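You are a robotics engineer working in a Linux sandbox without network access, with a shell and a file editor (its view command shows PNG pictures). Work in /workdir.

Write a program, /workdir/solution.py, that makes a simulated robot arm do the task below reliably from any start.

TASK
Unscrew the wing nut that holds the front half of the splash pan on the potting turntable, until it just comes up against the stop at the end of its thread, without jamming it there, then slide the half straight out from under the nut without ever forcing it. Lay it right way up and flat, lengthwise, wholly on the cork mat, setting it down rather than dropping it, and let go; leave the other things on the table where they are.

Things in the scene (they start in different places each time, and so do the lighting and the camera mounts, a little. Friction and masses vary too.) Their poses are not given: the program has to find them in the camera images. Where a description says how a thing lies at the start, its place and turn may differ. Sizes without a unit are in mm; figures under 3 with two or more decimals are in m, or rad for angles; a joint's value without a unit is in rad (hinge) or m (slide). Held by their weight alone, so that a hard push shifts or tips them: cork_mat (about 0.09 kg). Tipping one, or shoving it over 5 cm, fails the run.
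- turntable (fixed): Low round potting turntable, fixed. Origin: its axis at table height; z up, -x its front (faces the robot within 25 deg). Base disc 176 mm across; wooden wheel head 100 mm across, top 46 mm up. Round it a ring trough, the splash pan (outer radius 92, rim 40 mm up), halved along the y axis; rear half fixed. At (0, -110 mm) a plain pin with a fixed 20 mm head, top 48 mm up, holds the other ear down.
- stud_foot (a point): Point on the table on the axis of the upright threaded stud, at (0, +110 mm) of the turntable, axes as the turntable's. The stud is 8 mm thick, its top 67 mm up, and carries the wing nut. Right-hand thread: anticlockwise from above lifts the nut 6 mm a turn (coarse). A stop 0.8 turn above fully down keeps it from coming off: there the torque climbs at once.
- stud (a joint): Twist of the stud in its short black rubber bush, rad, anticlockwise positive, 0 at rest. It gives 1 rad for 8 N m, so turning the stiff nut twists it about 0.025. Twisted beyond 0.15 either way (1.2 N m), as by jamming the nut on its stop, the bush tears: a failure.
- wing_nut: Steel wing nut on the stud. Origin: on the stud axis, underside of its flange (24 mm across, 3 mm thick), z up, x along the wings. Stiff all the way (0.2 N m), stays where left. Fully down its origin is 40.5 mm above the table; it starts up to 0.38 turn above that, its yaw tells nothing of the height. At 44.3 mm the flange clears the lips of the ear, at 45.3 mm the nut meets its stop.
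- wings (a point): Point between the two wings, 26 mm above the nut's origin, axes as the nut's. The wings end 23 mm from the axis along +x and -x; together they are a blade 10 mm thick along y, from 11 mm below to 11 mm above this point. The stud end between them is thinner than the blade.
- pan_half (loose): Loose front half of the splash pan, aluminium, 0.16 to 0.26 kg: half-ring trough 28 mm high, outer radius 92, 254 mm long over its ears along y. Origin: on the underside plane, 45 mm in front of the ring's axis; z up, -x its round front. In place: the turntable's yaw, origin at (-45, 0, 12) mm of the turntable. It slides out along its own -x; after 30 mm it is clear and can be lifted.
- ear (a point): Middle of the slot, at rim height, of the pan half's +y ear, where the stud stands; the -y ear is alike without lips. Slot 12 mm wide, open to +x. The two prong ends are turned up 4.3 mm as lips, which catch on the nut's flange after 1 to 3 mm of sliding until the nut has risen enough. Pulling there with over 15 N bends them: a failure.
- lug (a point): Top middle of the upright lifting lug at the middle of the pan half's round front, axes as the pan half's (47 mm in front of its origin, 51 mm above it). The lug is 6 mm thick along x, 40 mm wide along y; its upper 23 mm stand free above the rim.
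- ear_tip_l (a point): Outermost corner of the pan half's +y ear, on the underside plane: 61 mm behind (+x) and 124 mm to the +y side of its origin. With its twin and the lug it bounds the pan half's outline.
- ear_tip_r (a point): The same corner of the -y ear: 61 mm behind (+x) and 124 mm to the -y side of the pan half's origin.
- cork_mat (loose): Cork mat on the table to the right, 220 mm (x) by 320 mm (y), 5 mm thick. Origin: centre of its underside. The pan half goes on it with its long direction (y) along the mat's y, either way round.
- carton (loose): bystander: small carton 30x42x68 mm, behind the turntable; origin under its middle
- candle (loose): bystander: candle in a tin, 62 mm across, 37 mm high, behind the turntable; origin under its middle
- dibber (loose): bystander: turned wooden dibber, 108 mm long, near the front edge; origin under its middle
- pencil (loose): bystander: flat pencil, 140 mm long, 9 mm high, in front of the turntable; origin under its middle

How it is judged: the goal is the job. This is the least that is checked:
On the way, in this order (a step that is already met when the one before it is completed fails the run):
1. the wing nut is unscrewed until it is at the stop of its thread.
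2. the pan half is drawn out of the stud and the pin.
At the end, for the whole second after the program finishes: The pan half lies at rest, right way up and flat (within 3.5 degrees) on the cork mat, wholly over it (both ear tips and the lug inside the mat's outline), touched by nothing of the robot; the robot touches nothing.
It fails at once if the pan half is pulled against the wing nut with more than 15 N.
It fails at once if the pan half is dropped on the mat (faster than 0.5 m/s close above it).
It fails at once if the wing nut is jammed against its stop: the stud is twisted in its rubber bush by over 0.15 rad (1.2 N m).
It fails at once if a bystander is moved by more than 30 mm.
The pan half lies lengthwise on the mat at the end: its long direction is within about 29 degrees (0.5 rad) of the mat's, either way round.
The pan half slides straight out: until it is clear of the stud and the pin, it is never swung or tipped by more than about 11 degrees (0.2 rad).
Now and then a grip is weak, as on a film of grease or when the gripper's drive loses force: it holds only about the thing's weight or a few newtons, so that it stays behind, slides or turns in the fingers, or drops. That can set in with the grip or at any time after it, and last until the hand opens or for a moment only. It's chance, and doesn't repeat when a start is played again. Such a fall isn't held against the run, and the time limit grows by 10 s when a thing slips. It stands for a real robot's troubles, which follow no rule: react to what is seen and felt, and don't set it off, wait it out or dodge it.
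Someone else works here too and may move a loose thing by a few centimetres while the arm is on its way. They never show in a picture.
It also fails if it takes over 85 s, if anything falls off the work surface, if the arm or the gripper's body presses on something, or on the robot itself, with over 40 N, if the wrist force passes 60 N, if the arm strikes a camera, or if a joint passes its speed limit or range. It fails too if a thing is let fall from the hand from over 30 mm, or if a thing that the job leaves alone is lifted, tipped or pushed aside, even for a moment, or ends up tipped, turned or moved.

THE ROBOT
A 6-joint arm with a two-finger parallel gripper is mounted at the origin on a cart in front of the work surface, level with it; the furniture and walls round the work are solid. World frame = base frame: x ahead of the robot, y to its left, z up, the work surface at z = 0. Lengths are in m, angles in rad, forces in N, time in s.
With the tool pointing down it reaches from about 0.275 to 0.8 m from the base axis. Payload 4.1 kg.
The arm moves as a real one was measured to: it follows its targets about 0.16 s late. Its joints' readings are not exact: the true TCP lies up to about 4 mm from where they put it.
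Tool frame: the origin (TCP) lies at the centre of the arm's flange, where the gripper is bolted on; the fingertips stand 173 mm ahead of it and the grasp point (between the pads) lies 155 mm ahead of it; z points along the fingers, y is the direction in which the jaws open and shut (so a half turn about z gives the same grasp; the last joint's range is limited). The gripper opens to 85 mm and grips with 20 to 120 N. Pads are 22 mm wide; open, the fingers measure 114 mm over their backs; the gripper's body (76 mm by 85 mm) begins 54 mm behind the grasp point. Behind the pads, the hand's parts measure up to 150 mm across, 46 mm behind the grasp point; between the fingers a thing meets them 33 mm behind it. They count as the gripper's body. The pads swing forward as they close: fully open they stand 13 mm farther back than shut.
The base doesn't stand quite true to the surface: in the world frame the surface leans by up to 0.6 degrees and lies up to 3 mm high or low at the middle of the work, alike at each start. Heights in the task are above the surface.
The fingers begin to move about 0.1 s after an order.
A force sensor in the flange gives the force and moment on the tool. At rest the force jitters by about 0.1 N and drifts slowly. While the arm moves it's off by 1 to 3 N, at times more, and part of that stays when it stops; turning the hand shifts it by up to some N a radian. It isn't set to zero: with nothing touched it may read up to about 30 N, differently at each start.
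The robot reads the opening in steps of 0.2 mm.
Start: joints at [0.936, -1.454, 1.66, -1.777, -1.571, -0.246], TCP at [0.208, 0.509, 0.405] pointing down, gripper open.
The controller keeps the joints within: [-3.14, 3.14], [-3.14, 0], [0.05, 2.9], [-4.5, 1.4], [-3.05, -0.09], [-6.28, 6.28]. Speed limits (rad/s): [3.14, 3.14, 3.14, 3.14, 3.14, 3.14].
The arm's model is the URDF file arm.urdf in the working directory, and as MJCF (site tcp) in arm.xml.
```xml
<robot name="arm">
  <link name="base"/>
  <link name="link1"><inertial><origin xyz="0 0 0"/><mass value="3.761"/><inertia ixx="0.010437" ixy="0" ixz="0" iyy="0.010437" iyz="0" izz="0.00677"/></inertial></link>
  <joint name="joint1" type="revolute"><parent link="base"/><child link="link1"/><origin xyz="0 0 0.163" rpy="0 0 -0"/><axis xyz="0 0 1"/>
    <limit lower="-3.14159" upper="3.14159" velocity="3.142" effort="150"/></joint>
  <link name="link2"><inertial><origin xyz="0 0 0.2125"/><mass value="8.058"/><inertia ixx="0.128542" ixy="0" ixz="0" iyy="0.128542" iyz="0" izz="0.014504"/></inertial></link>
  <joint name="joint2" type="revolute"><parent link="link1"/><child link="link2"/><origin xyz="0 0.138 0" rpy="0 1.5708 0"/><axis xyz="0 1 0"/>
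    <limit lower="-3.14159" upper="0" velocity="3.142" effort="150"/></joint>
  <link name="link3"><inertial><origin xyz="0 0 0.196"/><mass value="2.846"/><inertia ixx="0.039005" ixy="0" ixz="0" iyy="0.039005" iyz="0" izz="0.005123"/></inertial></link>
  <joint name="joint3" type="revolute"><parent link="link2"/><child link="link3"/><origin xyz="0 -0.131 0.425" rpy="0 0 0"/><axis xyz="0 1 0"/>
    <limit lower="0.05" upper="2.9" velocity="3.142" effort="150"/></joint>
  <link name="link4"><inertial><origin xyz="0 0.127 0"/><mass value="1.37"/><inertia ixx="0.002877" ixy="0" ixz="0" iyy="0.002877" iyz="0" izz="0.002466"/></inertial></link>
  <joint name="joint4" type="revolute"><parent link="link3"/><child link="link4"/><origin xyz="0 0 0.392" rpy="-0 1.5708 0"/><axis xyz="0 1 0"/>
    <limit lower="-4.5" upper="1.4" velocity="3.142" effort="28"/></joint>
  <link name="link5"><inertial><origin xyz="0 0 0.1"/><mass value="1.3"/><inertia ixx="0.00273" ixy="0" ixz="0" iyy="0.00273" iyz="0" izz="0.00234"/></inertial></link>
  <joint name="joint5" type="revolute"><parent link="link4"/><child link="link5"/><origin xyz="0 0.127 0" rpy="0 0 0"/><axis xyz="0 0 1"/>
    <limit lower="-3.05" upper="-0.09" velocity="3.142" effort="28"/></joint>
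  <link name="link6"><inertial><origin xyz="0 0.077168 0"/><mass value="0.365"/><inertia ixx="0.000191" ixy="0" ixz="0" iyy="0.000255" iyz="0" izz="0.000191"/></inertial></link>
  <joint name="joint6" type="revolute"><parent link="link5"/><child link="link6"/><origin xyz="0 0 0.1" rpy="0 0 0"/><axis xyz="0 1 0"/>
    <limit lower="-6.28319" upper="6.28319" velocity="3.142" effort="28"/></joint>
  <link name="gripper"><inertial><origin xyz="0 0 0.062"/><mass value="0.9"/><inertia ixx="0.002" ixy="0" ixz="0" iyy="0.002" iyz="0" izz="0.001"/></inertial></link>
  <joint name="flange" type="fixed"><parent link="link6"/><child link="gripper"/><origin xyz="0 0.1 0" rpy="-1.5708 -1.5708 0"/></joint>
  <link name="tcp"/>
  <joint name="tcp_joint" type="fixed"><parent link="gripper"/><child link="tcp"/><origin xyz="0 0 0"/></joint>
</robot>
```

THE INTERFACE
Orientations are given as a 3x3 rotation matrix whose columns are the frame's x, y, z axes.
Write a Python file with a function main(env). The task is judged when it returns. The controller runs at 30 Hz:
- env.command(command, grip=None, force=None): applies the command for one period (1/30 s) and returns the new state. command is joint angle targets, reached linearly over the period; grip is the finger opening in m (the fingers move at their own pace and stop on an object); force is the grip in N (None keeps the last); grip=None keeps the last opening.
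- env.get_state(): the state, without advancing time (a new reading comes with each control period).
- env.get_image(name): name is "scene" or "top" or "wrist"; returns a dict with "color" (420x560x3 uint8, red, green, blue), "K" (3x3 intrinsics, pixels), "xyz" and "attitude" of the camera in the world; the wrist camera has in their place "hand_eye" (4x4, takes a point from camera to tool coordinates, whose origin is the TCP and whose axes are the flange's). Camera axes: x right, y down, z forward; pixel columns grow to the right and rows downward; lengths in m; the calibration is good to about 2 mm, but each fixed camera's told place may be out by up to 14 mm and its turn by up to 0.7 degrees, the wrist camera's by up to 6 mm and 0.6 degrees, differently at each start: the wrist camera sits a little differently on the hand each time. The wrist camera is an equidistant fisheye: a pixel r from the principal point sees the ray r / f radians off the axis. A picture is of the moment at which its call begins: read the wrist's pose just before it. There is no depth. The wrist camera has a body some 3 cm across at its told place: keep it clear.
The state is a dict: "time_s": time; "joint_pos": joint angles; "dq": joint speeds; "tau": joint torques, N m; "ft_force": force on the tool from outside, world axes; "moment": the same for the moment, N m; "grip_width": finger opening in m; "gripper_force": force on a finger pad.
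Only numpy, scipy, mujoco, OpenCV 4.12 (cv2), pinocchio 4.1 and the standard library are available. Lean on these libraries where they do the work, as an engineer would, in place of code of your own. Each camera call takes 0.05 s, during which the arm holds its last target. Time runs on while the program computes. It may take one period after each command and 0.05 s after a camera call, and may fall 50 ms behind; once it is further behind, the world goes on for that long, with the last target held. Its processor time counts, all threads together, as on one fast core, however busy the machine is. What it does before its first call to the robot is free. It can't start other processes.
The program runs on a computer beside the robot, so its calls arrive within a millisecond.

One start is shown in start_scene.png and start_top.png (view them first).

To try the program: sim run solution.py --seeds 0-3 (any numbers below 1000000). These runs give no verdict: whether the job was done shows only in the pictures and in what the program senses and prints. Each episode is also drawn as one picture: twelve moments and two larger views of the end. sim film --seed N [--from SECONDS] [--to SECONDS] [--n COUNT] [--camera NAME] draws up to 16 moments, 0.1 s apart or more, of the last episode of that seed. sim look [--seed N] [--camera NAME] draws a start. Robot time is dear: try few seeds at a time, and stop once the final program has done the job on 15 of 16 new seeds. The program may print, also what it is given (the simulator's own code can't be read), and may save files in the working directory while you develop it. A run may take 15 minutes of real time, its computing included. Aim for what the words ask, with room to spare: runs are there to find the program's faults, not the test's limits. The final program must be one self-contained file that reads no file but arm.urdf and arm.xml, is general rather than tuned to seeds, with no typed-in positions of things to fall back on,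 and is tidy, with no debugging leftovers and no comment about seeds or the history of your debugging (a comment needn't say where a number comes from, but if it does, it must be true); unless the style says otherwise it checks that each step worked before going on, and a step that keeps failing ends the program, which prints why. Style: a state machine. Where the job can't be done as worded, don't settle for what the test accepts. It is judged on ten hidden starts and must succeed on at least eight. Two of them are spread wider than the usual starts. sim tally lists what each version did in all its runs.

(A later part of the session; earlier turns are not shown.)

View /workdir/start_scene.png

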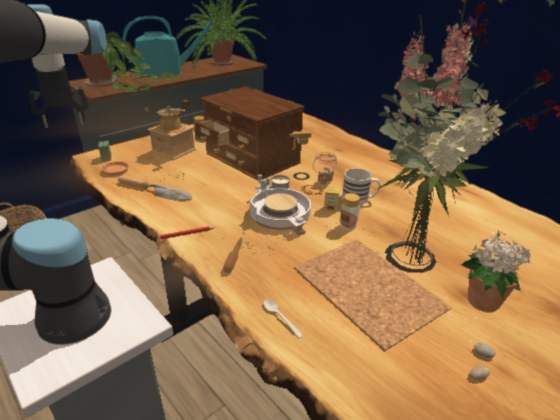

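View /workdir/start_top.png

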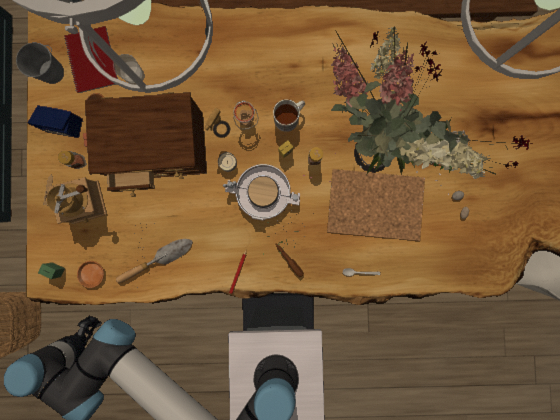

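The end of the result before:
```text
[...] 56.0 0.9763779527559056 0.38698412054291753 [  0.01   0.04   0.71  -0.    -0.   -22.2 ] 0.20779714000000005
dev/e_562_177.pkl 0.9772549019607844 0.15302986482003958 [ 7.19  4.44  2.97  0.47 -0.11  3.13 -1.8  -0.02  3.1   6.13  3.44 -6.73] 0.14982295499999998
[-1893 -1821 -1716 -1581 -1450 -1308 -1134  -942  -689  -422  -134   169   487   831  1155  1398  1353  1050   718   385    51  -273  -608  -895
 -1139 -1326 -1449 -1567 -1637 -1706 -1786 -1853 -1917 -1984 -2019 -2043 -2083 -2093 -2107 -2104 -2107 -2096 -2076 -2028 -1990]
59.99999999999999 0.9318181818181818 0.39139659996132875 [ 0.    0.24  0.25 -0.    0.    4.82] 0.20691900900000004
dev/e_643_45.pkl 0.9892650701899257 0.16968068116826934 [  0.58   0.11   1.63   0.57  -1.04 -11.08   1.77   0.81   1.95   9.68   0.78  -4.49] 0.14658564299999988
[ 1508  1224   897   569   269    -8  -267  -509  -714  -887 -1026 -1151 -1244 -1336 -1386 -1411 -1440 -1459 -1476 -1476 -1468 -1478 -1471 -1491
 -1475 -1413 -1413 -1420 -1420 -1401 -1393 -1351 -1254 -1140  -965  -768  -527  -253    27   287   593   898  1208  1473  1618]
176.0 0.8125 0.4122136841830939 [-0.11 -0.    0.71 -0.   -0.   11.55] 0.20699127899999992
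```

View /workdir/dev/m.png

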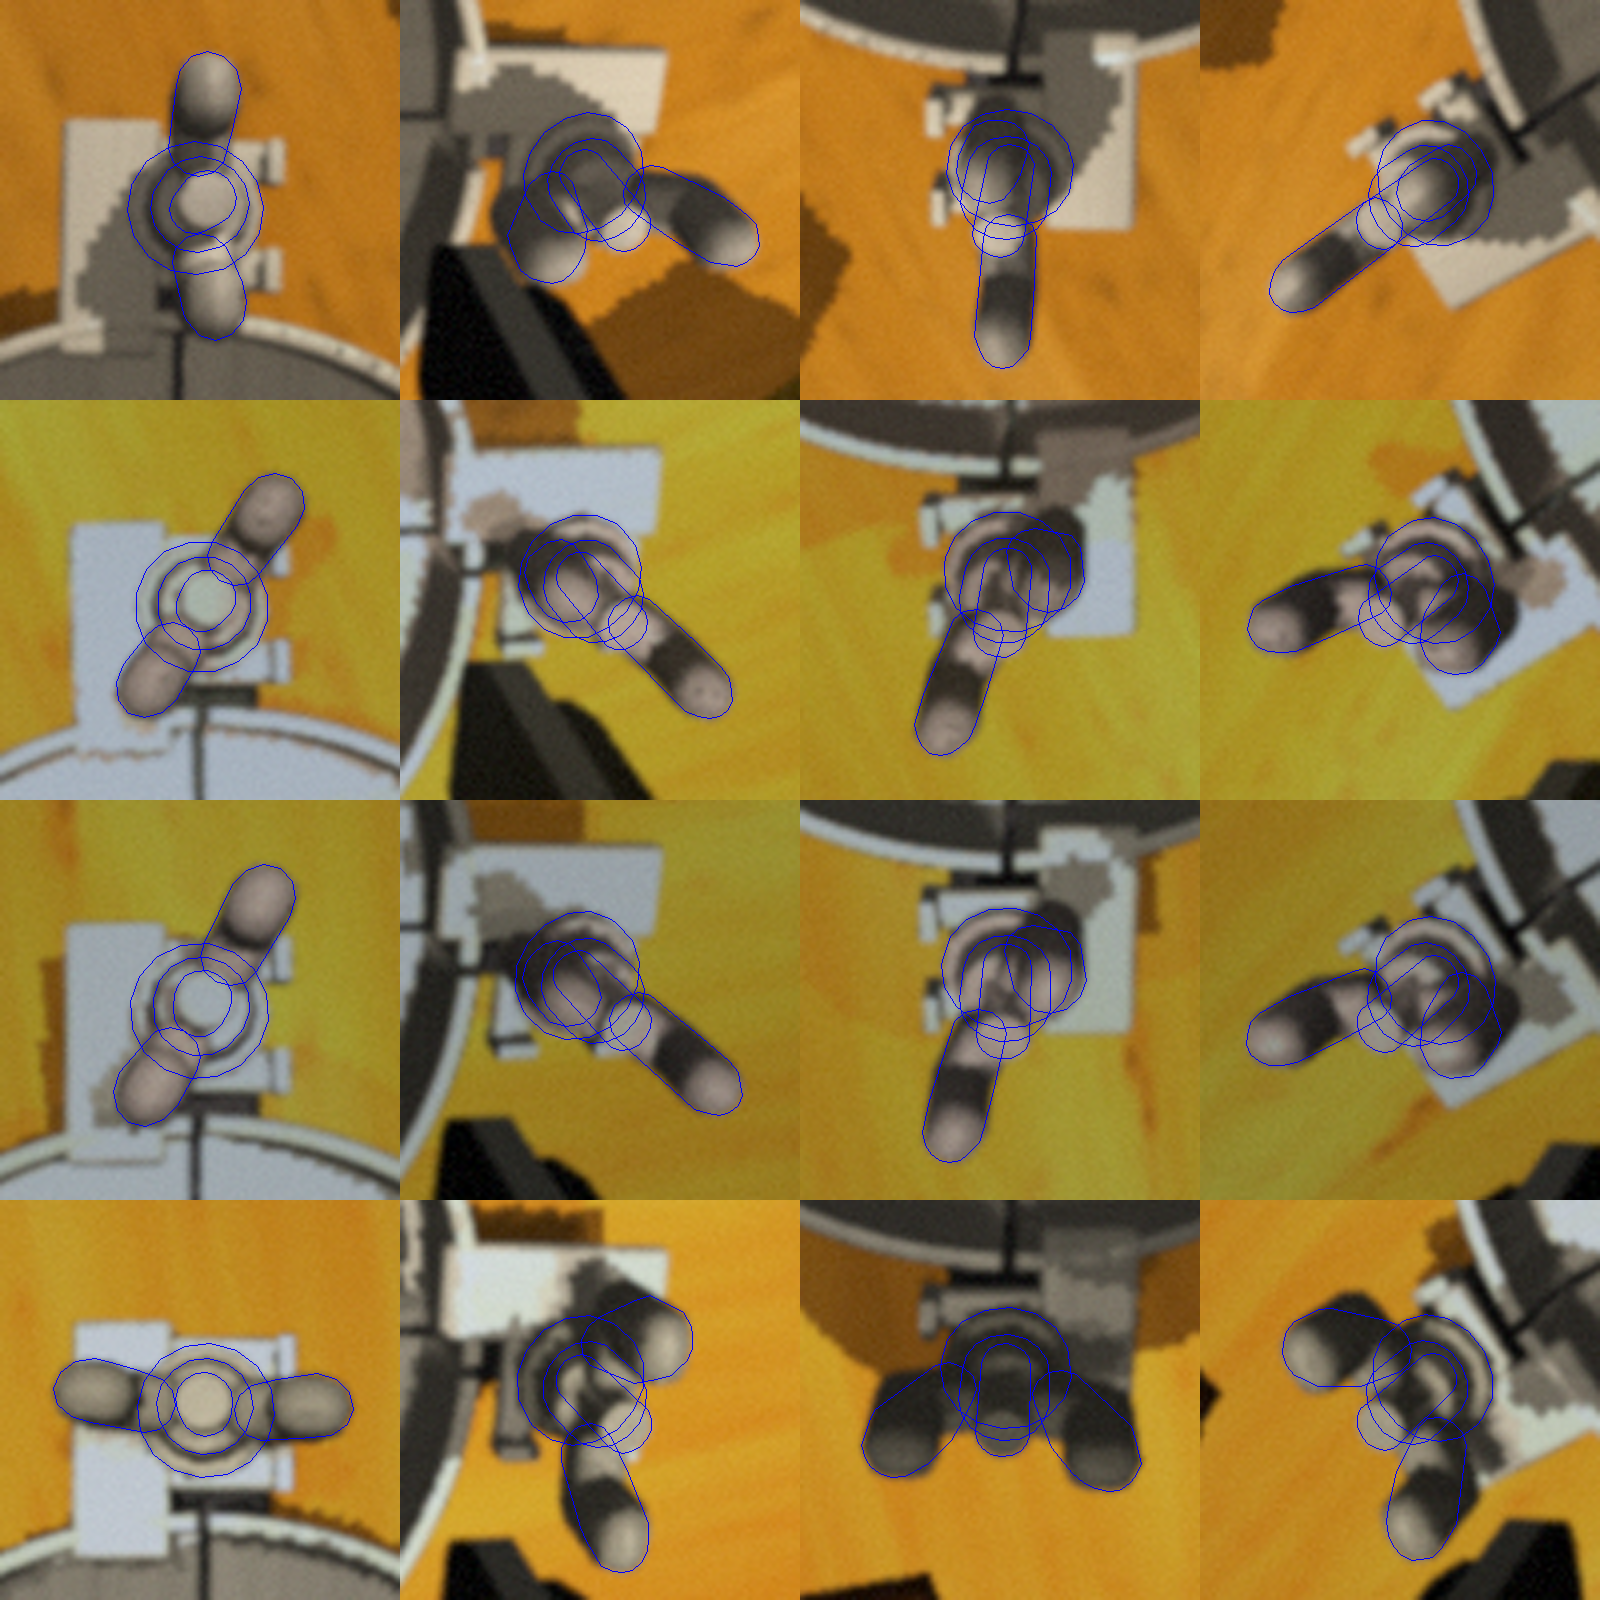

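```bash
cd /workdir; cat > solution.py <<'E'
"""Unscrew the wing nut, slide the pan half out and lay it on the cork mat.

The top camera finds things roughly. The wrist camera then fits their outlines
exactly, calibrating its own mount on the way. Every contact is made by feel.
"""
from collections import Counter, deque

import cv2
import mujoco
import numpy as np
from scipy.ndimage import map_coordinates
from scipy.optimize import least_squares
from scipy.spatial.transform import Rotation

cv2.setNumThreads(1)

MM = 1e-3
DT = 1 / 30
LAG_STEPS = 5                   # periods by which the arm trails its targets
UP = np.array([0.0, 0.0, 1.0])
FINGERTIPS = 173 * MM           # ahead of the TCP, jaws shut

STUD_Y = 110 * MM
THREAD_LEAD = 6 * MM / (2 * np.pi)
MOST_TURN = 0.8 * 2 * np.pi
NUT_MID_HEIGHT = 41.6 * MM      # middle of the range in which the nut starts
BLADE, LUG_THICKNESS, PAD_WIDTH = 10 * MM, 6 * MM, 22 * MM
MAT_HALF, MAT_TOP = np.array([110, 160]) * MM, 5 * MM
PAN_CORNERS = np.array([[61, 124, 0], [61, -124, 0], [-50, 20, 0], [-50, -20, 0]]) * MM

JAWS_WIDE, JAWS_AJAR = 85 * MM, 28 * MM
NUT_GRIP, PAN_GRIP = 35.0, 60.0             # N
NUT_HOLD = 19 * MM                          # fingertips above the nut's origin
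LUG_HOLD = np.array([-47, 0, 33]) * MM      # fingertips in the pan half's frame
CAMERA_ARC = np.radians([65, 330])          # keeps the camera off the furniture behind the stud
STOP_RISE = 0.17                            # N m above the thread's running torque
PULL_LIMIT = 7.0                            # N
SLIDE_OUT = 45 * MM                         # also clears the overhanging wings
CARRY_HEIGHT = 56 * MM                      # underside of the pan half, just over the pin
MAX_FAILURES = 3                            # of any one state


class Abort(Exception):
    """The job cannot go on."""


class StepFailed(Exception):
    """A step did not work; the machine goes on in the state `retry`."""

    def __init__(self, why, retry):
        super().__init__(why)
        self.retry = retry


# ---------------------------------------------------------------- geometry

def pose(xyz=(0, 0, 0), rotvec=(0, 0, 0)):
    T = np.eye(4)
    T[:3, :3] = Rotation.from_rotvec(rotvec).as_matrix()
    T[:3, 3] = xyz
    return T


def flat_pose(x, y, z, yaw=0.0):
    return pose((x, y, z), (0, 0, yaw))


def apply(T, points):
    return np.asarray(points) @ T[:3, :3].T + T[:3, 3]


def yaw_of(T):
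    return np.arctan2(T[1, 0], T[0, 0])


def tilt_of(T):
    """Horizontal rotation vector (x, y) that takes the vertical to T's z axis."""
    return Rotation.align_vectors([T[:3, 2]], [UP])[0].as_rotvec()[:2]


def wrap(angle, low, period=2 * np.pi):
    return low + (angle - low) % period


def hand_at(T, point, turn):
    """Hand coordinates with the fingers pointing down T's z axis at `point` of T.

    They are the fingertips' x, y, z, the tilt about x and y, and the yaw, which
    is also the direction in which the wrist camera stands off the tool axis.
    """
    tilt = tilt_of(T)
    level = pose(rotvec=(*-tilt, 0)) @ T
    return np.r_[apply(T, point), tilt, yaw_of(level) + turn]


def shifted(hand, offset):
    return hand + np.r_[offset, 0, 0, 0]


def tcp_pose(hand):
    return (pose(hand[:3], (hand[3], hand[4], 0)) @ flat_pose(0, 0, FINGERTIPS, hand[5])
            @ pose(rotvec=(np.pi, 0, 0)))


# Shapes are lists of convex pieces, each an array of vertices; arguments in mm.

def prism(corners, z0, z1):
    return MM * np.array([(x, y, z) for z in (z0, z1) for x, y in corners], float)


def box(x0, x1, y0, y1, z0, z1):
    return prism([(x0, y0), (x1, y0), (x1, y1), (x0, y1)], z0, z1)


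def disc(radius, z0, z1, y=0, sides=16):
    angles = np.arange(sides) * 2 * np.pi / sides
    return prism([(radius * np.cos(a), y + radius * np.sin(a)) for a in angles], z0, z1)


def half_ring(first_angle):
    edges = first_angle + np.linspace(0, np.pi, 25)
    return [prism([(r * np.cos(a), r * np.sin(a)) for r in (53, 92) for a in pair], 12, 40)
            for pair in zip(edges, edges[1:])]


def wing(side):
    sections = [(15, 7, 5, 14), (16, 7, 5, 24), (17, 6, 5, 32), (17.5, 4, 3.5, 35.5), (17.5, 1, 1, 37)]
    return MM * np.array([(side * (x + rx * np.cos(a)), ry * np.sin(a), z)
                          for x, rx, ry, z in sections for a in np.arange(12) * np.pi / 6])


LUG = np.vstack([box(-95, -89, -20, 20, 28, 61), box(-93, -91, -19, 19, 61, 63)])
EAR_PLATES = [box(-24, -6, 83, 127, 39, 40), box(-24, -6, -127, -83, 39, 40)]
PRONGS = [box(-6, 16, y, y + 8, 39, 40) for y in (-124, -104, 96, 116)]
PIN_HEAD = disc(10, 45, 48, y=-110)
BASE = disc(88, 0, 12, sides=48)
BRACKETS = [box(-8, 16, -116, -88, 0, 38), box(-8, 16, 88, 116, 0, 38)]
NUT_SWEEP = [disc(14, 0, 55, y=110), disc(24, 55, 82, y=110)]

ASSEMBLY = [disc(92, 12, 40, sides=72), BASE, LUG, PIN_HEAD, PRONGS[0]] + EAR_PLATES
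FIXED_PARTS = half_ring(-np.pi / 2) + [BASE, PIN_HEAD] + BRACKETS + NUT_SWEEP
WINGS = [wing(1), wing(-1)]
PAN_SEAT = flat_pose(-45 * MM, 0, 12 * MM)
PAN = [piece - PAN_SEAT[:3, 3] for piece in half_ring(np.pi / 2) + [LUG] + EAR_PLATES + PRONGS]


def moved(shape, T):
    return [apply(T, piece) for piece in shape]


# ------------------------------------------------------------------ vision

def sample(image, uv, order=1):
    return map_coordinates(image, [uv[..., 1], uv[..., 0]], order=order)


class View:
    """A picture, its camera's pose and colour cues that shadows hardly change."""

    def __init__(self, image, tcp=None):
        self.K, self.fisheye = image["K"], tcp is not None
        if self.fisheye:
            self.camera = tcp @ image["hand_eye"]
        else:
            self.camera = pose(image["xyz"])
            self.camera[:3, :3] = image["attitude"]
        self.rgb = image["color"].astype("f4")
        self.blue, self.warm = self.rgb[..., 2], self.rgb[..., :2].max(2)
        soft = cv2.GaussianBlur(self.rgb, (0, 0), 0.6)
        self.grey = np.minimum((soft[..., 2] + 1) / (soft[..., :2].max(2) + 6), 0.85)
        black = (cv2.blur(soft.max(2), (5, 5)) < 22).astype("u1")
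        self.valid = cv2.dilate(black, np.ones((15, 15) if self.fisheye else (3, 3), "u1")) == 0

    def project(self, points, mount=np.eye(4)):
        c = apply(np.linalg.inv(self.camera @ mount), points)
        r = np.hypot(c[..., 0], c[..., 1]) + 1e-9
        scale = np.arctan2(r, c[..., 2]) / r if self.fisheye else 1 / c[..., 2]
        return c[..., :2] * (scale * self.K[0, 0])[..., None] + self.K[:2, 2]

    def metal(self):
        """Evidence per pixel: +1 bare metal, -1 wood or cork, 0 can't tell."""
        return np.clip((self.grey - 0.55) * 8, -1, 1) * self.valid

    def cork(self):
        """Evidence per pixel: +1 speckled cork, -1 smooth wood, 0 can't tell."""
        blur, size = (1.0, 9) if self.fisheye else (0.5, 5)
        light = np.log(cv2.GaussianBlur(self.rgb[..., :2].mean(2), (0, 0), blur) + 8)
        kernel = np.ones((size, size), "u1")
        speckle = cv2.medianBlur(cv2.morphologyEx(light, cv2.MORPH_CLOSE, kernel)
                                 - cv2.morphologyEx(light, cv2.MORPH_OPEN, kernel), 5)
        woody = self.valid & (self.grey < 0.55) & (self.rgb[..., 0] > 0.9 * self.rgb[..., 1])
        woody = cv2.erode(woody.astype("u1"), np.ones((3, 3), "u1"))
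        return np.clip((speckle - 0.052) / 0.025, -1, 1) * woody * (speckle < 0.25)

    def silhouette(self, shape):
        """Mask of a shape given in the world, and each piece's hull (vertex indices, pixels)."""
        mask, hulls = np.zeros(self.grey.shape, "u1"), []
        ends = np.cumsum([len(piece) for piece in shape])
        for uv in np.split(self.project(np.vstack(shape)), ends[:-1]):
            index = cv2.convexHull(uv.astype("f4"), returnPoints=False)[:, 0]
            cv2.fillConvexPoly(mask, np.rint(uv[index] * 16).astype("i4"), 1, shift=4)
            hulls.append((index, uv[index]))
        return mask, hulls

    def outline(self, shape, others):
        """World points where the shape stands against the table, and their outward image normals."""
        mask, hulls = self.silhouette(shape + others)
        corners = [piece[index] for piece, (index, _) in zip(shape, hulls)]
        start = np.vstack(corners)
        edge = np.vstack([np.roll(c, -1, 0) - c for c in corners])
        seen = np.vstack([np.roll(uv, -1, 0) - uv for _, uv in hulls[:len(shape)]])
        length = np.linalg.norm(seen, axis=1)
        total = np.r_[0, np.cumsum(length)]
        along = np.arange(1.0, total[-1], 2.5)
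        i = np.searchsorted(total, along) - 1
        points = start[i] + edge[i] * ((along - total[i]) / length[i])[:, None]
        normals = np.c_[seen[i, 1], -seen[i, 0]] / length[i, None]
        uv = self.project(points)
        free = (sample(mask, uv + 2 * normals, 0) | sample(mask, uv + 4 * normals, 0)) == 0
        keep = free & sample(self.valid, uv, 0)
        return points[keep], normals[keep]

    def edges(self, uv, normals, reach):
        """The metal-to-wood edge within `reach` pixels along each normal, and whether there is one."""
        steps = np.arange(-reach - 2, reach + 2.1, 0.5)
        line = uv[:, None] + steps[:, None] * normals[:, None]
        grey, valid = sample(self.grey, line), sample(self.valid, line, 0)
        drop = (grey[:, :-6] - grey[:, 6:]) * (valid[:, :-6] & valid[:, 6:])
        at = steps[3:-3][(drop * (1 - 0.3 * (steps[3:-3] / reach) ** 2)).argmax(1)]
        for _ in range(2):
            # Blue in excess of the background's hue is linear in the metal's share of a pixel.
            line = uv[:, None] + (at[:, None] + np.arange(-2, 2.1, 0.5))[..., None] * normals[:, None]
            blue, warm = sample(self.blue, line), sample(self.warm, line) + 1
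            excess = blue - warm * blue[:, -1:] / warm[:, -1:]
            share = np.clip(excess / np.maximum(excess[:, :1], 1e-3), 0, 1)
            at = at + 0.5 * (share.sum(1) - 4.5)
        return uv + at[:, None] * normals, (drop.max(1) > 0.1) & (blue[:, 0] > 0.55 * warm[:, 0])


def fit_outline(views, shape, guess, spread, reaches, others=(), mount_spread=()):
    """Fit a shape's pose to its edges in the views.

    `spread` is the guess's uncertainty in its own frame (3 shifts, 3 turns) and
    `others` are world pieces near which edges are ignored. With `mount_spread`
    the camera mount is fitted too and the views are corrected by it.
    Returns the pose, the mount's correction and the share of the outline matched.
    """
    scale = np.r_[spread, mount_spread]
    told = [view.camera for view in views]

    def unpack(x):
        v = x * scale
        return guess @ pose(v[:3], v[3:6]), pose(v[6:9], v[9:]) if len(v) > 6 else np.eye(4)

    def misses(x):
        T, mount = unpack(x)
        return np.concatenate([((view.project(apply(T, points), undo @ mount) - found) * normals).sum(1)
                               for view, points, normals, found in matches])

    def cost(x):
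        return np.r_[np.arctan(misses(x) / tolerance) * tolerance / 2, x]

    x = np.zeros(len(scale))
    T, mount = unpack(x)
    for reach in reaches:
        matches, expected = [], 0
        tolerance, undo = max(1.0, reach / 3), np.linalg.inv(mount)
        for view in views:
            points, normals = view.outline(moved(shape, T), list(others))
            found, ok = view.edges(view.project(points), normals, reach)
            matches.append((view, apply(np.linalg.inv(T), points[ok]), normals[ok], found[ok]))
            expected += len(points)
        x = least_squares(cost, x, max_nfev=6, x_scale="jac").x
        matched = (np.abs(misses(x)) < 1.5).sum() / max(expected, 40)
        T, mount = unpack(x)
        for view, camera in zip(views, told):
            view.camera = camera @ mount
    return T, mount, matched


def search_plane(views, cues, centre, span, template, size, yaws, cell=3 * MM):
    """Slide and turn a template over the views' cues, seen on the level plane through `centre`.

    `template(x, y)` gives weights out to the radius `size`. Returns (score, x, y, yaw)
    for each yaw, best first; a perfect, wholly seen match scores 1.
    """
    pad = int(size / cell)
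    half = pad + int(span / cell)
    offsets = np.arange(-half, half + 1) * cell
    X, Y = np.meshgrid(offsets, offsets, indexing="ij")
    plane = centre + np.dstack([X, Y, 0 * X])
    maps = np.array([sample(cue.astype("f4"), view.project(plane)) for view, cue in zip(views, cues)])
    evidence = (maps.sum(0) / np.maximum((maps != 0).sum(0), 1)).astype("f4")
    inner, valid = (slice(half - pad, half + pad + 1),) * 2, (slice(pad, -pad),) * 2
    results = []
    for yaw in yaws:
        c, s = np.cos(yaw), np.sin(yaw)
        weights = template(c * X[inner] + s * Y[inner], c * Y[inner] - s * X[inner]).astype("f4")
        score = cv2.matchTemplate(evidence, weights, cv2.TM_CCORR) / np.abs(weights).sum()
        score -= 0.05 * np.hypot(X[valid], Y[valid])      # ties go to the expected place
        best = np.unravel_index(score.argmax(), score.shape)
        results.append((score[best], *plane[valid][best][:2], yaw))
    return sorted(results, reverse=True)


def with_border(inside, cells):
    """Template weights: +1 inside a figure, -1 in a band round it."""
    band = cv2.dilate(inside.astype("u1"), np.ones((2 * cells + 1,) * 2, "u1"))
    return 2.0 * inside - band


def ring_figure(x, y):
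    r = np.hypot(x, y)
    ears = (x > -24 * MM) & (x < 16 * MM) & (r > 85 * MM) & (abs(y) < 126 * MM)
    return ((r > 52 * MM) & (r < 92 * MM)) | ears


def turntable_template(x, y):
    return with_border(ring_figure(x, y), 4)


def pan_template(x, y):
    x = x + PAN_SEAT[0, 3]
    return with_border(ring_figure(x, y) & ((x < 0) | (abs(y) > 96 * MM)), 4)


def mat_template(x, y):
    return with_border((abs(x) < MAT_HALF[0]) & (abs(y) < MAT_HALF[1]), 5)


# ------------------------------------------------------------------- robot

class Arm:
    """Cartesian control in hand coordinates (see hand_at), gripper, force sensor and cameras."""

    def __init__(self, env):
        self.model = mujoco.MjModel.from_xml_path("arm.xml")
        self.data = mujoco.MjData(self.model)
        self.env = env
        self.state = env.get_state()
        self.q = np.array(self.state["joint_pos"])
        tcp = self.forward(self.q)
        self.hand = hand_at(tcp @ pose(rotvec=(np.pi, 0, 0)), (0, 0, -FINGERTIPS), 0)
        self.trail = deque([self.hand] * LAG_STEPS, maxlen=LAG_STEPS)
        self.mount = np.eye(4)
        self.free_readings = []
        self.bias = np.zeros((3, 6))

    def forward(self, q):
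        self.data.qpos[:] = q
        mujoco.mj_kinematics(self.model, self.data)
        T = pose(self.data.site("tcp").xpos)
        T[:3, :3] = self.data.site("tcp").xmat.reshape(3, 3)
        return T

    def inverse(self, goal):
        q, jacobian = self.q.copy(), np.zeros((6, 6))
        for _ in range(20):
            T = self.forward(q)
            error = np.r_[goal[:3, 3] - T[:3, 3],
                          Rotation.from_matrix(goal[:3, :3] @ T[:3, :3].T).as_rotvec()]
            if np.abs(error).max() < 1e-6:
                low, high = self.model.jnt_range.T
                if np.all((q > low) & (q < high)) and np.abs(q - self.q).max() < 3.0 * DT:
                    return q
                break
            mujoco.mj_comPos(self.model, self.data)
            mujoco.mj_jacSite(self.model, self.data, jacobian[:3], jacobian[3:], self.model.site("tcp").id)
            q += np.linalg.solve(jacobian, error)
        raise Abort(f"the arm cannot reach {goal[:3, 3].round(3)} within its limits")

    @property
    def tcp(self):
        return self.forward(self.state["joint_pos"])

    @property
    def width(self):
        return self.state["grip_width"]

    def step(self, hand, grip=None, force=None):
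        self.q, self.hand = self.inverse(tcp_pose(hand)), np.array(hand)
        self.trail.append(self.hand)
        self.state = self.env.command(self.q, grip=grip, force=force)

    def hold(self, seconds):
        for _ in range(round(seconds / DT)):
            self.step(self.hand)

    def halt(self):
        """Stop short: take the target back to about where the lagging arm is now."""
        start, goal = self.hand, self.trail[0]
        steps = 1 + int(np.linalg.norm((goal - start)[:3]) / (8 * MM))
        for i in range(1, steps + 1):
            self.step(start + (goal - start) * i / steps)
        self.hold(0.25)

    def move(self, goal, speed=0.45, until=None, grip=None):
        """Smooth straight move with a peak speed. Returns False if `until()` cut it short."""
        start = self.hand
        delta = goal - start
        seconds = max(0.35, np.pi / 2 * max(np.linalg.norm(delta[:3]) / speed, abs(delta[5]) / 2.2,
                                            np.linalg.norm(delta[3:5]) / 0.6))
        steps = int(np.ceil(seconds / DT))
        for i in range(1, steps + 1):
            self.step(start + delta * (1 - np.cos(np.pi * i / steps)) / 2, grip)
            if until and until():
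                self.halt()
                return False
        return True

    def close(self, force):
        """Shut the jaws and wait until they stand still."""
        widths = deque(maxlen=5)
        for i in range(60):
            self.step(self.hand, 0.0, force)
            widths.append(self.width)
            if i > 10 and np.ptp(widths) < 0.3 * MM:
                break

    def open(self, width=JAWS_AJAR):
        for _ in range(45):
            self.step(self.hand, width)
            if abs(self.width - width) < 3 * MM:
                break

    def holds(self, thickness):
        return abs(self.width - thickness) < 2.5 * MM and self.state["gripper_force"] > 8

    def reading(self):
        """Terms of the sensor's bias, which swings with the hand's yaw, and its raw wrench."""
        yaw = yaw_of(self.tcp)
        return np.array([1, np.cos(yaw), np.sin(yaw)]), np.r_[self.state["ft_force"], self.state["moment"]]

    def learn_bias(self):
        """Add the present reading, taken with nothing touched, to the bias model."""
        self.free_readings.append(self.reading())
        terms, wrenches = map(np.array, zip(*self.free_readings))
        self.bias = np.linalg.lstsq(terms, wrenches, rcond=1e-2)[0]

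    def wrench(self):
        terms, raw = self.reading()
        return raw - terms @ self.bias

    def mean_wrench(self, steps=4):
        total = np.zeros(6)
        for _ in range(steps):
            self.step(self.hand)
            total += self.wrench()
        return total / steps

    def tare(self):
        self.hold(0.2)
        self.bias[0] += self.mean_wrench()

    def pressed(self, limit=12.0):
        return np.linalg.norm(self.wrench()[:3]) > limit

    def give(self):
        """Small shift per period that yields to the force on the hand."""
        force = self.wrench()[:3]
        return np.clip(1.5e-4 * (force - np.clip(force, -1.5, 1.5)), -3 * MM, 3 * MM) * DT

    def look(self):
        self.hold(0.3)
        tcp = self.tcp
        view = View(self.env.get_image("wrist"), tcp)
        view.camera = view.camera @ self.mount
        return view


# ----------------------------------------------------------- state machine

class Job:
    """Each state is a method that returns the next state, or raises StepFailed."""

    def __init__(self, env):
        self.env, self.arm = env, Arm(env)
        self.table = self.mat = self.nut = self.pan = None      # poses in the world
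        self.top_error = None       # of the top camera, measured at the turntable
        self.in_hand = None         # the pan half's pose in the tool frame
        self.turned = 0.0
        self.at_stop = False
        self.pan_is_out = False

    def run(self):
        state, failures = self.locate, Counter()
        while state:
            self.say(state.__name__)
            try:
                state = state()
            except StepFailed as failure:
                self.say(f"{state.__name__} failed: {failure}")
                failures[state] += 1
                if failures[state] > MAX_FAILURES:
                    raise Abort(f"{state.__name__} keeps failing: {failure}") from None
                state = failure.retry
        self.say("done: the pan half lies on the mat")

    def say(self, text):
        print(f"{self.arm.state['time_s']:5.1f} s  {text}")

    def surface_z(self, x, y):
        origin, normal = self.table[:3, 3], self.table[:3, 2]
        return origin[2] - normal[:2] @ ([x, y] - origin[:2]) / normal[2]

    def on_surface(self, x, y, yaw):
        return pose((x, y, self.surface_z(x, y)), (*tilt_of(self.table), 0)) @ flat_pose(0, 0, 0, yaw)

    def rise(self, height=0.11, grip=None):
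        """Straight up until the fingertips are at least this high."""
        arm = self.arm
        if arm.hand[2] < height - MM:
            arm.move(shifted(arm.hand, UP * (height - arm.hand[2])), 0.25, grip=grip)

    def reach_and_close(self, hand, clearance, force, retry):
        """Come down the finger axis onto `hand` with the jaws ajar, and shut them."""
        arm = self.arm
        above = shifted(hand, -clearance * tcp_pose(hand)[:3, 2])
        if np.abs(arm.hand - hand)[[0, 1, 5]].max() > 0.01 and abs(arm.hand[5] - hand[5]) + \
                30 * np.linalg.norm((arm.hand - hand)[:2]) > 0.5:
            self.rise(above[2])
            arm.move(np.r_[above[:2], arm.hand[2], above[3:]], grip=JAWS_AJAR)
            arm.move(above, 0.25)
        arm.tare()
        if not arm.move(hand, 0.07, until=arm.pressed):
            self.rise()
            raise StepFailed("the fingers ran into something", retry)
        arm.tare()
        arm.close(force)

    # -- finding things

    def locate(self):
        """Top camera: the turntable in front of the robot, the mat to its right."""
        top = View(self.env.get_image("top"))
        score, x, y, yaw = search_plane([top], [top.metal()], np.array([0.55, 0, 0.035]), 0.3,
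                                        turntable_template, 0.145, np.radians(np.arange(-45, 46, 3)))[0]
        mat_score, *mat = search_plane([top], [top.cork()], np.array([x, y - 0.4, MAT_TOP]), 0.3,
                                       mat_template, 0.22, np.radians(np.arange(-60, 61, 3)))[0]
        self.say(f"match: turntable {score:.2f}, mat {mat_score:.2f}")
        if score < 0.35 or mat_score < 0.3:
            self.arm.hold(0.5)
            raise StepFailed("the turntable or the mat is not in the top picture", self.locate)
        self.table, self.mat = flat_pose(x, y, 0, yaw), flat_pose(mat[0], mat[1], 0, mat[2])
        return self.survey

    def survey(self):
        """Wrist camera, from all round: the turntable, the camera's mount and the nut."""
        arm, views = self.arm, []
        self.rise(0.12, JAWS_WIDE)
        stations = [((0, 20, 135), 90), ((0, 20, 120), 180), ((0, 60, 120), 270), ((-40, 20, 120), 330)]
        for point, turn in stations:
            hand = hand_at(self.table, np.array(point) * MM, np.radians(turn))
            if np.linalg.norm((hand - arm.hand)[:2]) > 0.2:
                # Come in high and from the robot's side, clear of tall things.
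                arm.move(np.r_[hand[0] - 0.07, hand[1] + 0.02, arm.hand[2], hand[3:]], 0.6)
            arm.move(hand, grip=JAWS_WIDE)
            views.append(arm.look())
            arm.learn_bias()
        table, mount, matched = fit_outline(
            views, ASSEMBLY, self.table, [0.02, 0.02, 0.003, 0.006, 0.006, 0.1], [45, 30, 15, 6, 3, 3],
            moved(NUT_SWEEP + BRACKETS, self.table), [0.003] * 3 + [0.006] * 3)
        if matched < 0.6:
            raise StepFailed(f"only {matched:.0%} of the turntable's outline fits", self.survey)
        if self.top_error is None:
            self.top_error = (table - self.table)[:2, 3]
            self.mat[:2, 3] += self.top_error
        self.table, self.pan, arm.mount = table, table @ PAN_SEAT, arm.mount @ mount

        behind = moved(ASSEMBLY + PRONGS + BRACKETS, table)
        cues = [view.metal() * (view.silhouette(behind)[0] == 0) for view in views]

        def wing_score(nut):
            return sum(cue[view.silhouette(moved(WINGS, nut))[0] > 0].sum() for view, cue in zip(views, cues))

        nut = max((table @ flat_pose(0, STUD_Y, NUT_MID_HEIGHT, a) for a in np.radians(np.arange(0, 180, 4))),
                  key=wing_score)
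        self.nut, _, wings_matched = fit_outline(
            views, WINGS, nut, [0.0005, 0.0005, 0.001, 1e-4, 1e-4, 0.1], [4, 3, 2], behind)
        self.say(f"outline matched: turntable {matched:.0%}, wings {wings_matched:.0%}")
        if wings_matched < 0.35:
            raise StepFailed("the nut's wings cannot be made out", self.survey)
        return self.grip_nut

    def find_mat(self, views):
        """Update the mat's pose, which someone may have changed; False if it is not seen."""
        yaws = yaw_of(self.mat) + np.radians(np.arange(-24, 25, 1.5))
        centre = np.r_[self.mat[:2, 3], self.surface_z(*self.mat[:2, 3]) + MAT_TOP]
        score, x, y, yaw = search_plane(views, [view.cork() for view in views], centre, 0.1,
                                        mat_template, 0.22, yaws)[0]
        self.say(f"mat match {score:.2f}, {np.hypot(x - centre[0], y - centre[1]) / MM:.0f} mm from where expected")
        if score > 0.12:
            self.mat = self.on_surface(x, y, yaw)
        return score > 0.12

    # -- the nut

    def grip_nut(self):
        arm = self.arm
        hand = hand_at(self.nut, (0, 0, NUT_HOLD), 0)
        hand[5] = wrap(hand[5], CAMERA_ARC[0], np.pi)
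        self.reach_and_close(hand, 30 * MM, NUT_GRIP, self.survey)
        if not arm.holds(BLADE):
            why = f"no firm hold of the wings (jaws at {arm.width / MM:.1f} mm)"
            arm.open()
            raise StepFailed(why, self.grip_nut if arm.state["time_s"] < 0 else self.survey)
        return self.turn_nut

    def turn_nut(self):
        """One anticlockwise stroke, until the torque climbs or the camera's arc is used up."""
        arm = self.arm
        start, shut = arm.hand[5], arm.width
        torques, rate, slipped = [], 0.0, False
        while arm.hand[5] < CAMERA_ARC[1] and not (self.at_stop or slipped):
            done = self.turned + arm.hand[5] - start
            if done > MOST_TURN + 1.0:
                arm.open()
                raise Abort("the nut turns on and on without meeting its stop")
            cruise = 0.6 if done < 2.0 else 0.3     # the stop is at least 2.6 rad away at the start
            rate += np.clip(min(cruise, 0.1 + 2 * (CAMERA_ARC[1] - arm.hand[5])) - rate, -DT, DT)
            arm.step(arm.hand + np.r_[arm.give() + UP * THREAD_LEAD * rate * DT, 0, 0, rate * DT])
            torques.append(-arm.wrench()[5])
            running = np.clip(np.median(torques[-45:]), 0.2, 0.35)
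            self.at_stop = torques[-1] > running + STOP_RISE
            slipped = not self.at_stop and not arm.holds(BLADE)
            if arm.pressed(25):
                arm.halt()
                arm.open()
                raise Abort("something is in the way of the turning hand")
        if self.at_stop or slipped:
            arm.halt()
        else:
            arm.hold(0.25)
            self.at_stop = -arm.wrench()[5] > running + STOP_RISE
        lag = max(arm.width - shut, 0) / PAD_WIDTH
        self.turned += arm.hand[5] - start - lag
        self.nut = pose(arm.hand[:3], (*arm.hand[3:5], 0)) @ flat_pose(0, 0, -NUT_HOLD, arm.hand[5] - lag)
        self.say(f"turned {self.turned / (2 * np.pi):.2f} turn, peak torque {max(torques):.2f} N m"
                 + (", at the stop" if self.at_stop else ""))
        arm.open()
        if slipped:
            raise StepFailed("the wings slipped in the fingers", self.grip_nut)
        return self.grip_pan if self.at_stop else self.grip_nut

    # -- the pan half

    def grip_pan(self):
        arm = self.arm
        hand = hand_at(self.pan, LUG_HOLD, np.pi / 2)
        retry = self.find_pan if self.pan_is_out else self.survey
        self.reach_and_close(hand, 50 * MM, PAN_GRIP, retry)
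        if not arm.holds(LUG_THICKNESS):
            why = f"no firm hold of the lug (jaws at {arm.width / MM:.1f} mm)"
            arm.open()
            raise StepFailed(why, retry)
        self.in_hand = np.linalg.inv(tcp_pose(hand)) @ self.pan
        return self.lift if self.pan_is_out else self.slide_out

    def slide_out(self):
        """Draw the pan half along its own -x, creeping while the lips pass under the flange."""
        arm = self.arm
        out = -self.table[:3, 0]
        for _ in range(10):
            arm.step(shifted(arm.hand, arm.give()))
        seated, rest, peak = arm.hand, arm.mean_wrench()[:3], 0.0
        while (drawn := (arm.hand - seated)[:3] @ out) < SLIDE_OUT:
            speed = np.interp(drawn / MM, [4, 8, 30, 36], [3, 12, 12, 25]) * MM
            give = arm.give()
            arm.step(shifted(arm.hand, give - out * (give @ out) + out * speed * DT))
            pull = (rest - arm.wrench()[:3]) @ out
            peak = max(peak, pull)
            if pull > PULL_LIMIT:
                arm.halt()
                arm.move(seated, 0.02, until=arm.pressed)
                arm.open()
                self.at_stop = False
                raise StepFailed(f"it catches after {drawn / MM:.0f} mm", self.survey)
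        self.say(f"slid out, peak pull {peak:.1f} N")
        self.pan_is_out = True
        return self.lift

    def hand_for(self, pan):
        """Hand coordinates that bring the held pan half to a pose."""
        tool = pan @ np.linalg.inv(self.in_hand) @ pose(rotvec=(np.pi, 0, 0))
        hand = hand_at(tool, (0, 0, -FINGERTIPS), 0)
        hand[5] = wrap(hand[5], self.arm.hand[5] - np.pi)
        return hand

    def carry_to(self, pan, speed):
        arm = self.arm
        if not arm.move(self.hand_for(pan), speed, until=lambda: not arm.holds(LUG_THICKNESS)):
            self.pan = arm.tcp @ self.in_hand
            why = f"lost hold of the pan half (jaws at {arm.width / MM:.1f} mm)"
            arm.open()
            raise StepFailed(why, self.find_pan)

    def lift(self):
        pan = tcp_pose(self.arm.hand) @ self.in_hand
        x, y, z = pan[:3, 3]
        height = max(CARRY_HEIGHT, z - self.surface_z(x, y) + 0.03)
        self.carry_to(self.on_surface(x, y, yaw_of(pan)) @ pose(UP * height), 0.12)
        return self.carry

    def resting_place(self):
        """Lengthwise on the mat, a little toward the robot, which keeps the hand off things behind."""
        return self.on_surface(*self.mat[:2, 3], yaw_of(self.mat)) @ flat_pose(-15 * MM, 0, MAT_TOP)

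    def carry(self):
        """Round the nut and on to the mat's near end, where the camera sees three of its edges."""
        pan = tcp_pose(self.arm.hand) @ self.in_hand
        if apply(np.linalg.inv(self.table), pan[:3, 3])[1] > -50 * MM:
            self.carry_to(pose(-70 * MM * self.table[:3, 1]) @ pan, 0.25)
        self.carry_to(self.resting_place() @ flat_pose(0, 70 * MM, CARRY_HEIGHT - MAT_TOP), 0.3)
        return self.aim

    def aim(self):
        """Look again at the mat and at how the pan half now hangs in the hand."""
        arm = self.arm
        view = arm.look()
        tcp = arm.tcp
        if not self.find_mat([view]):
            raise StepFailed("the mat is not under the camera", self.aim)
        pan, _, matched = fit_outline([view], PAN, tcp @ self.in_hand,
                                      [0.001, 0.004, 0.006, 0.1, 0.02, 0.01], [20, 10, 5, 3])
        change = np.linalg.inv(tcp @ self.in_hand) @ pan
        self.say(f"in hand: matched {matched:.0%}, shifted {change[:3, 3].round(4) / MM} mm, "
                 f"tipped {np.degrees(tilt_of(change)).round(1)} deg")
        if matched > 0.6 and (np.linalg.norm(change[:3, 3]) > 3 * MM or np.linalg.norm(tilt_of(change)) > 0.03):
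            self.in_hand = self.in_hand @ change
        return self.set_down

    def set_down(self):
        arm = self.arm
        place = self.resting_place()
        self.carry_to(place @ pose(UP * 35 * MM), 0.2)
        self.carry_to(place @ pose(UP * 9 * MM), 0.08)
        arm.tare()
        floor = self.hand_for(place)[2] - 9 * MM
        while arm.wrench()[2] < 3.5 and arm.hand[2] > floor:
            arm.step(shifted(arm.hand, -UP * 8 * MM * DT))
        touched = arm.wrench()[2] >= 3.5
        arm.halt()
        self.say(f"{'touched down' if touched else 'no touch felt'} "
                 f"{(arm.hand[2] - self.hand_for(place)[2]) / MM:+.1f} mm from the expected height")
        self.pan = arm.tcp @ self.in_hand
        arm.open()
        return self.find_pan

    def find_pan(self):
        """Look at where the pan half was let go or lost: finish, or pick it up again."""
        arm, views = self.arm, []
        self.rise(0.11)
        x, y = self.pan[:2, 3]
        near = self.on_surface(x, y, yaw_of(self.pan))
        for point, turn in [((-40, 10, 170), 90), ((-20, 0, 150), 180)]:
            arm.move(hand_at(near, np.array(point) * MM, np.radians(turn)), grip=JAWS_WIDE)
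            views.append(arm.look())
        fixed = moved(FIXED_PARTS, self.table)
        cues = [view.metal() * (view.silhouette(fixed)[0] == 0) for view in views]
        found = search_plane(views, cues, near[:3, 3] + UP * 25 * MM, 0.12, pan_template, 0.155,
                             yaw_of(near) + np.radians(np.arange(-90, 91, 5)))
        best = 0.0
        for (_, x, y, yaw), height in zip([found[0], found[0], found[1]], [MAT_TOP, 25 * MM, 12 * MM]):
            pan, _, matched = fit_outline(views, PAN, self.on_surface(x, y, yaw) @ pose(UP * height),
                                          [0.02, 0.02, 0.015, 0.2, 0.2, 0.15], [25, 15, 10, 6, 3, 3], fixed)
            if matched > best:
                best, self.pan = matched, pan
            if best > 0.8:
                break
        lean = np.linalg.norm(tilt_of(self.pan) - tilt_of(self.table))
        self.say(f"pan half matched {best:.0%}, leaning {np.degrees(lean):.1f} deg")
        if best < 0.5 or lean > 0.6:
            raise StepFailed("the pan half is not seen lying right way up", self.find_pan)
        if np.linalg.norm((self.pan - self.mat)[:2, 3]) < 0.15 and self.find_mat(views):
            on_mat = np.linalg.inv(self.mat) @ self.pan
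            margin = (MAT_HALF - np.abs(apply(on_mat, PAN_CORNERS)[:, :2])).min()
            self.say(f"{margin / MM:.0f} mm inside the mat's edge, turned {np.degrees(yaw_of(on_mat)):.0f} deg")
            if margin > 8 * MM and abs(yaw_of(on_mat)) < 0.3 and lean < np.radians(3):
                return None
        raise StepFailed("the pan half is not yet in its place", self.grip_pan)


def main(env):
    try:
        Job(env).run()
    except Abort as reason:
        print(f"stopped: {reason}")
E
cat > dev/wrap.py <<'E'

_main=main
def main(env):
    import pickle
    log={'s':[],'im':[],'say':[]}
    class Spy:
        def get_state(s): return env.get_state()
        def command(s,q,grip=None,force=None):
            st=env.command(q,grip=grip,force=force)
            if 'job' in log: log['s'].append(np.r_[st['time_s'],log['job'].arm.hand,log['job'].arm.wrench(),st['grip_width'],st['gripper_force'],st['joint_pos']])
            return st
        def get_image(s,n):
            st=env.get_state(); im=env.get_image(n); log['im'].append((n,st['time_s'],log['job'].arm.forward(st['joint_pos']),im)); return im
    job=Job(Spy()); log['job']=job
    if 'HOOK' in globals(): HOOK(job)
    try: job.run()
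    except Abort as r: print('stopped:',r)
    finally:
        del log['job']; log.update(table=job.table,mat=job.mat,pan=job.pan,mount=job.arm.mount)
        name='dev/log_%d_%d.pkl'%tuple(job.table[:2,3]*1000); print(name,'tilt',(tilt_of(job.table)*1e3).round(1),'z',round(job.table[2,3]*1e3,1)); pickle.dump(log,open(name,'wb'))
E
cat > dev/go.sh <<'E'
cat solution.py dev/wrap.py $2 > dev/run.py; sim run dev/run.py --seeds $1
E
python3 -c "import matplotlib" ; bash dev/go.sh 1
```

```text
seed 1: ran (44.35 s, 0.72 s of it while the program computed)
  peaks (forces smoothed over 0.04 s; joint_speed as a share of its limit): {'wrist_N': 12.41, 'joint_speed': 0.71}
  printed:
      0.0 s  locate
      0.0 s  match: turntable 0.78, mat 0.83
      0.0 s  survey
      6.1 s  outline matched: turntable 93%, wings 87%
      6.1 s  grip_nut
     12.0 s  turn_nut
     23.5 s  turned 0.68 turn, peak torque 0.38 N m, at the stop
     23.7 s  grip_pan
     29.3 s  slide_out
     34.3 s  slid out, peak pull 3.9 N
     34.3 s  lift
     34.9 s  carry
     36.6 s  aim
     36.9 s  mat match 0.28, 4 mm from where expected
     36.9 s  in hand: matched 58%, shifted [-0.3 -0.4  0.8] mm, tipped [-1.3  0.5] deg
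     36.9 s  set_down
     39.8 s  touched down +1.5 mm from the expected height
     40.1 s  find_pan
     42.7 s  pan half matched 62%, leaning 0.7 deg
     42.7 s  mat match 0.65, 3 mm from where expected
     42.7 s  34 mm inside the mat's edge, turned -1 deg
     42.7 s  done: the pan half lies on the mat
    dev/log_565_124.pkl tilt [-0.9  0.3] z 1.5
seed 1 drawn, picture: /workdir/pics/film_7_1.png
1 run
Traceback (most recent call last):
  File "<string>", line 1, in <module>
    import matplotlib
ModuleNotFoundError: No module named 'matplotlib'
```

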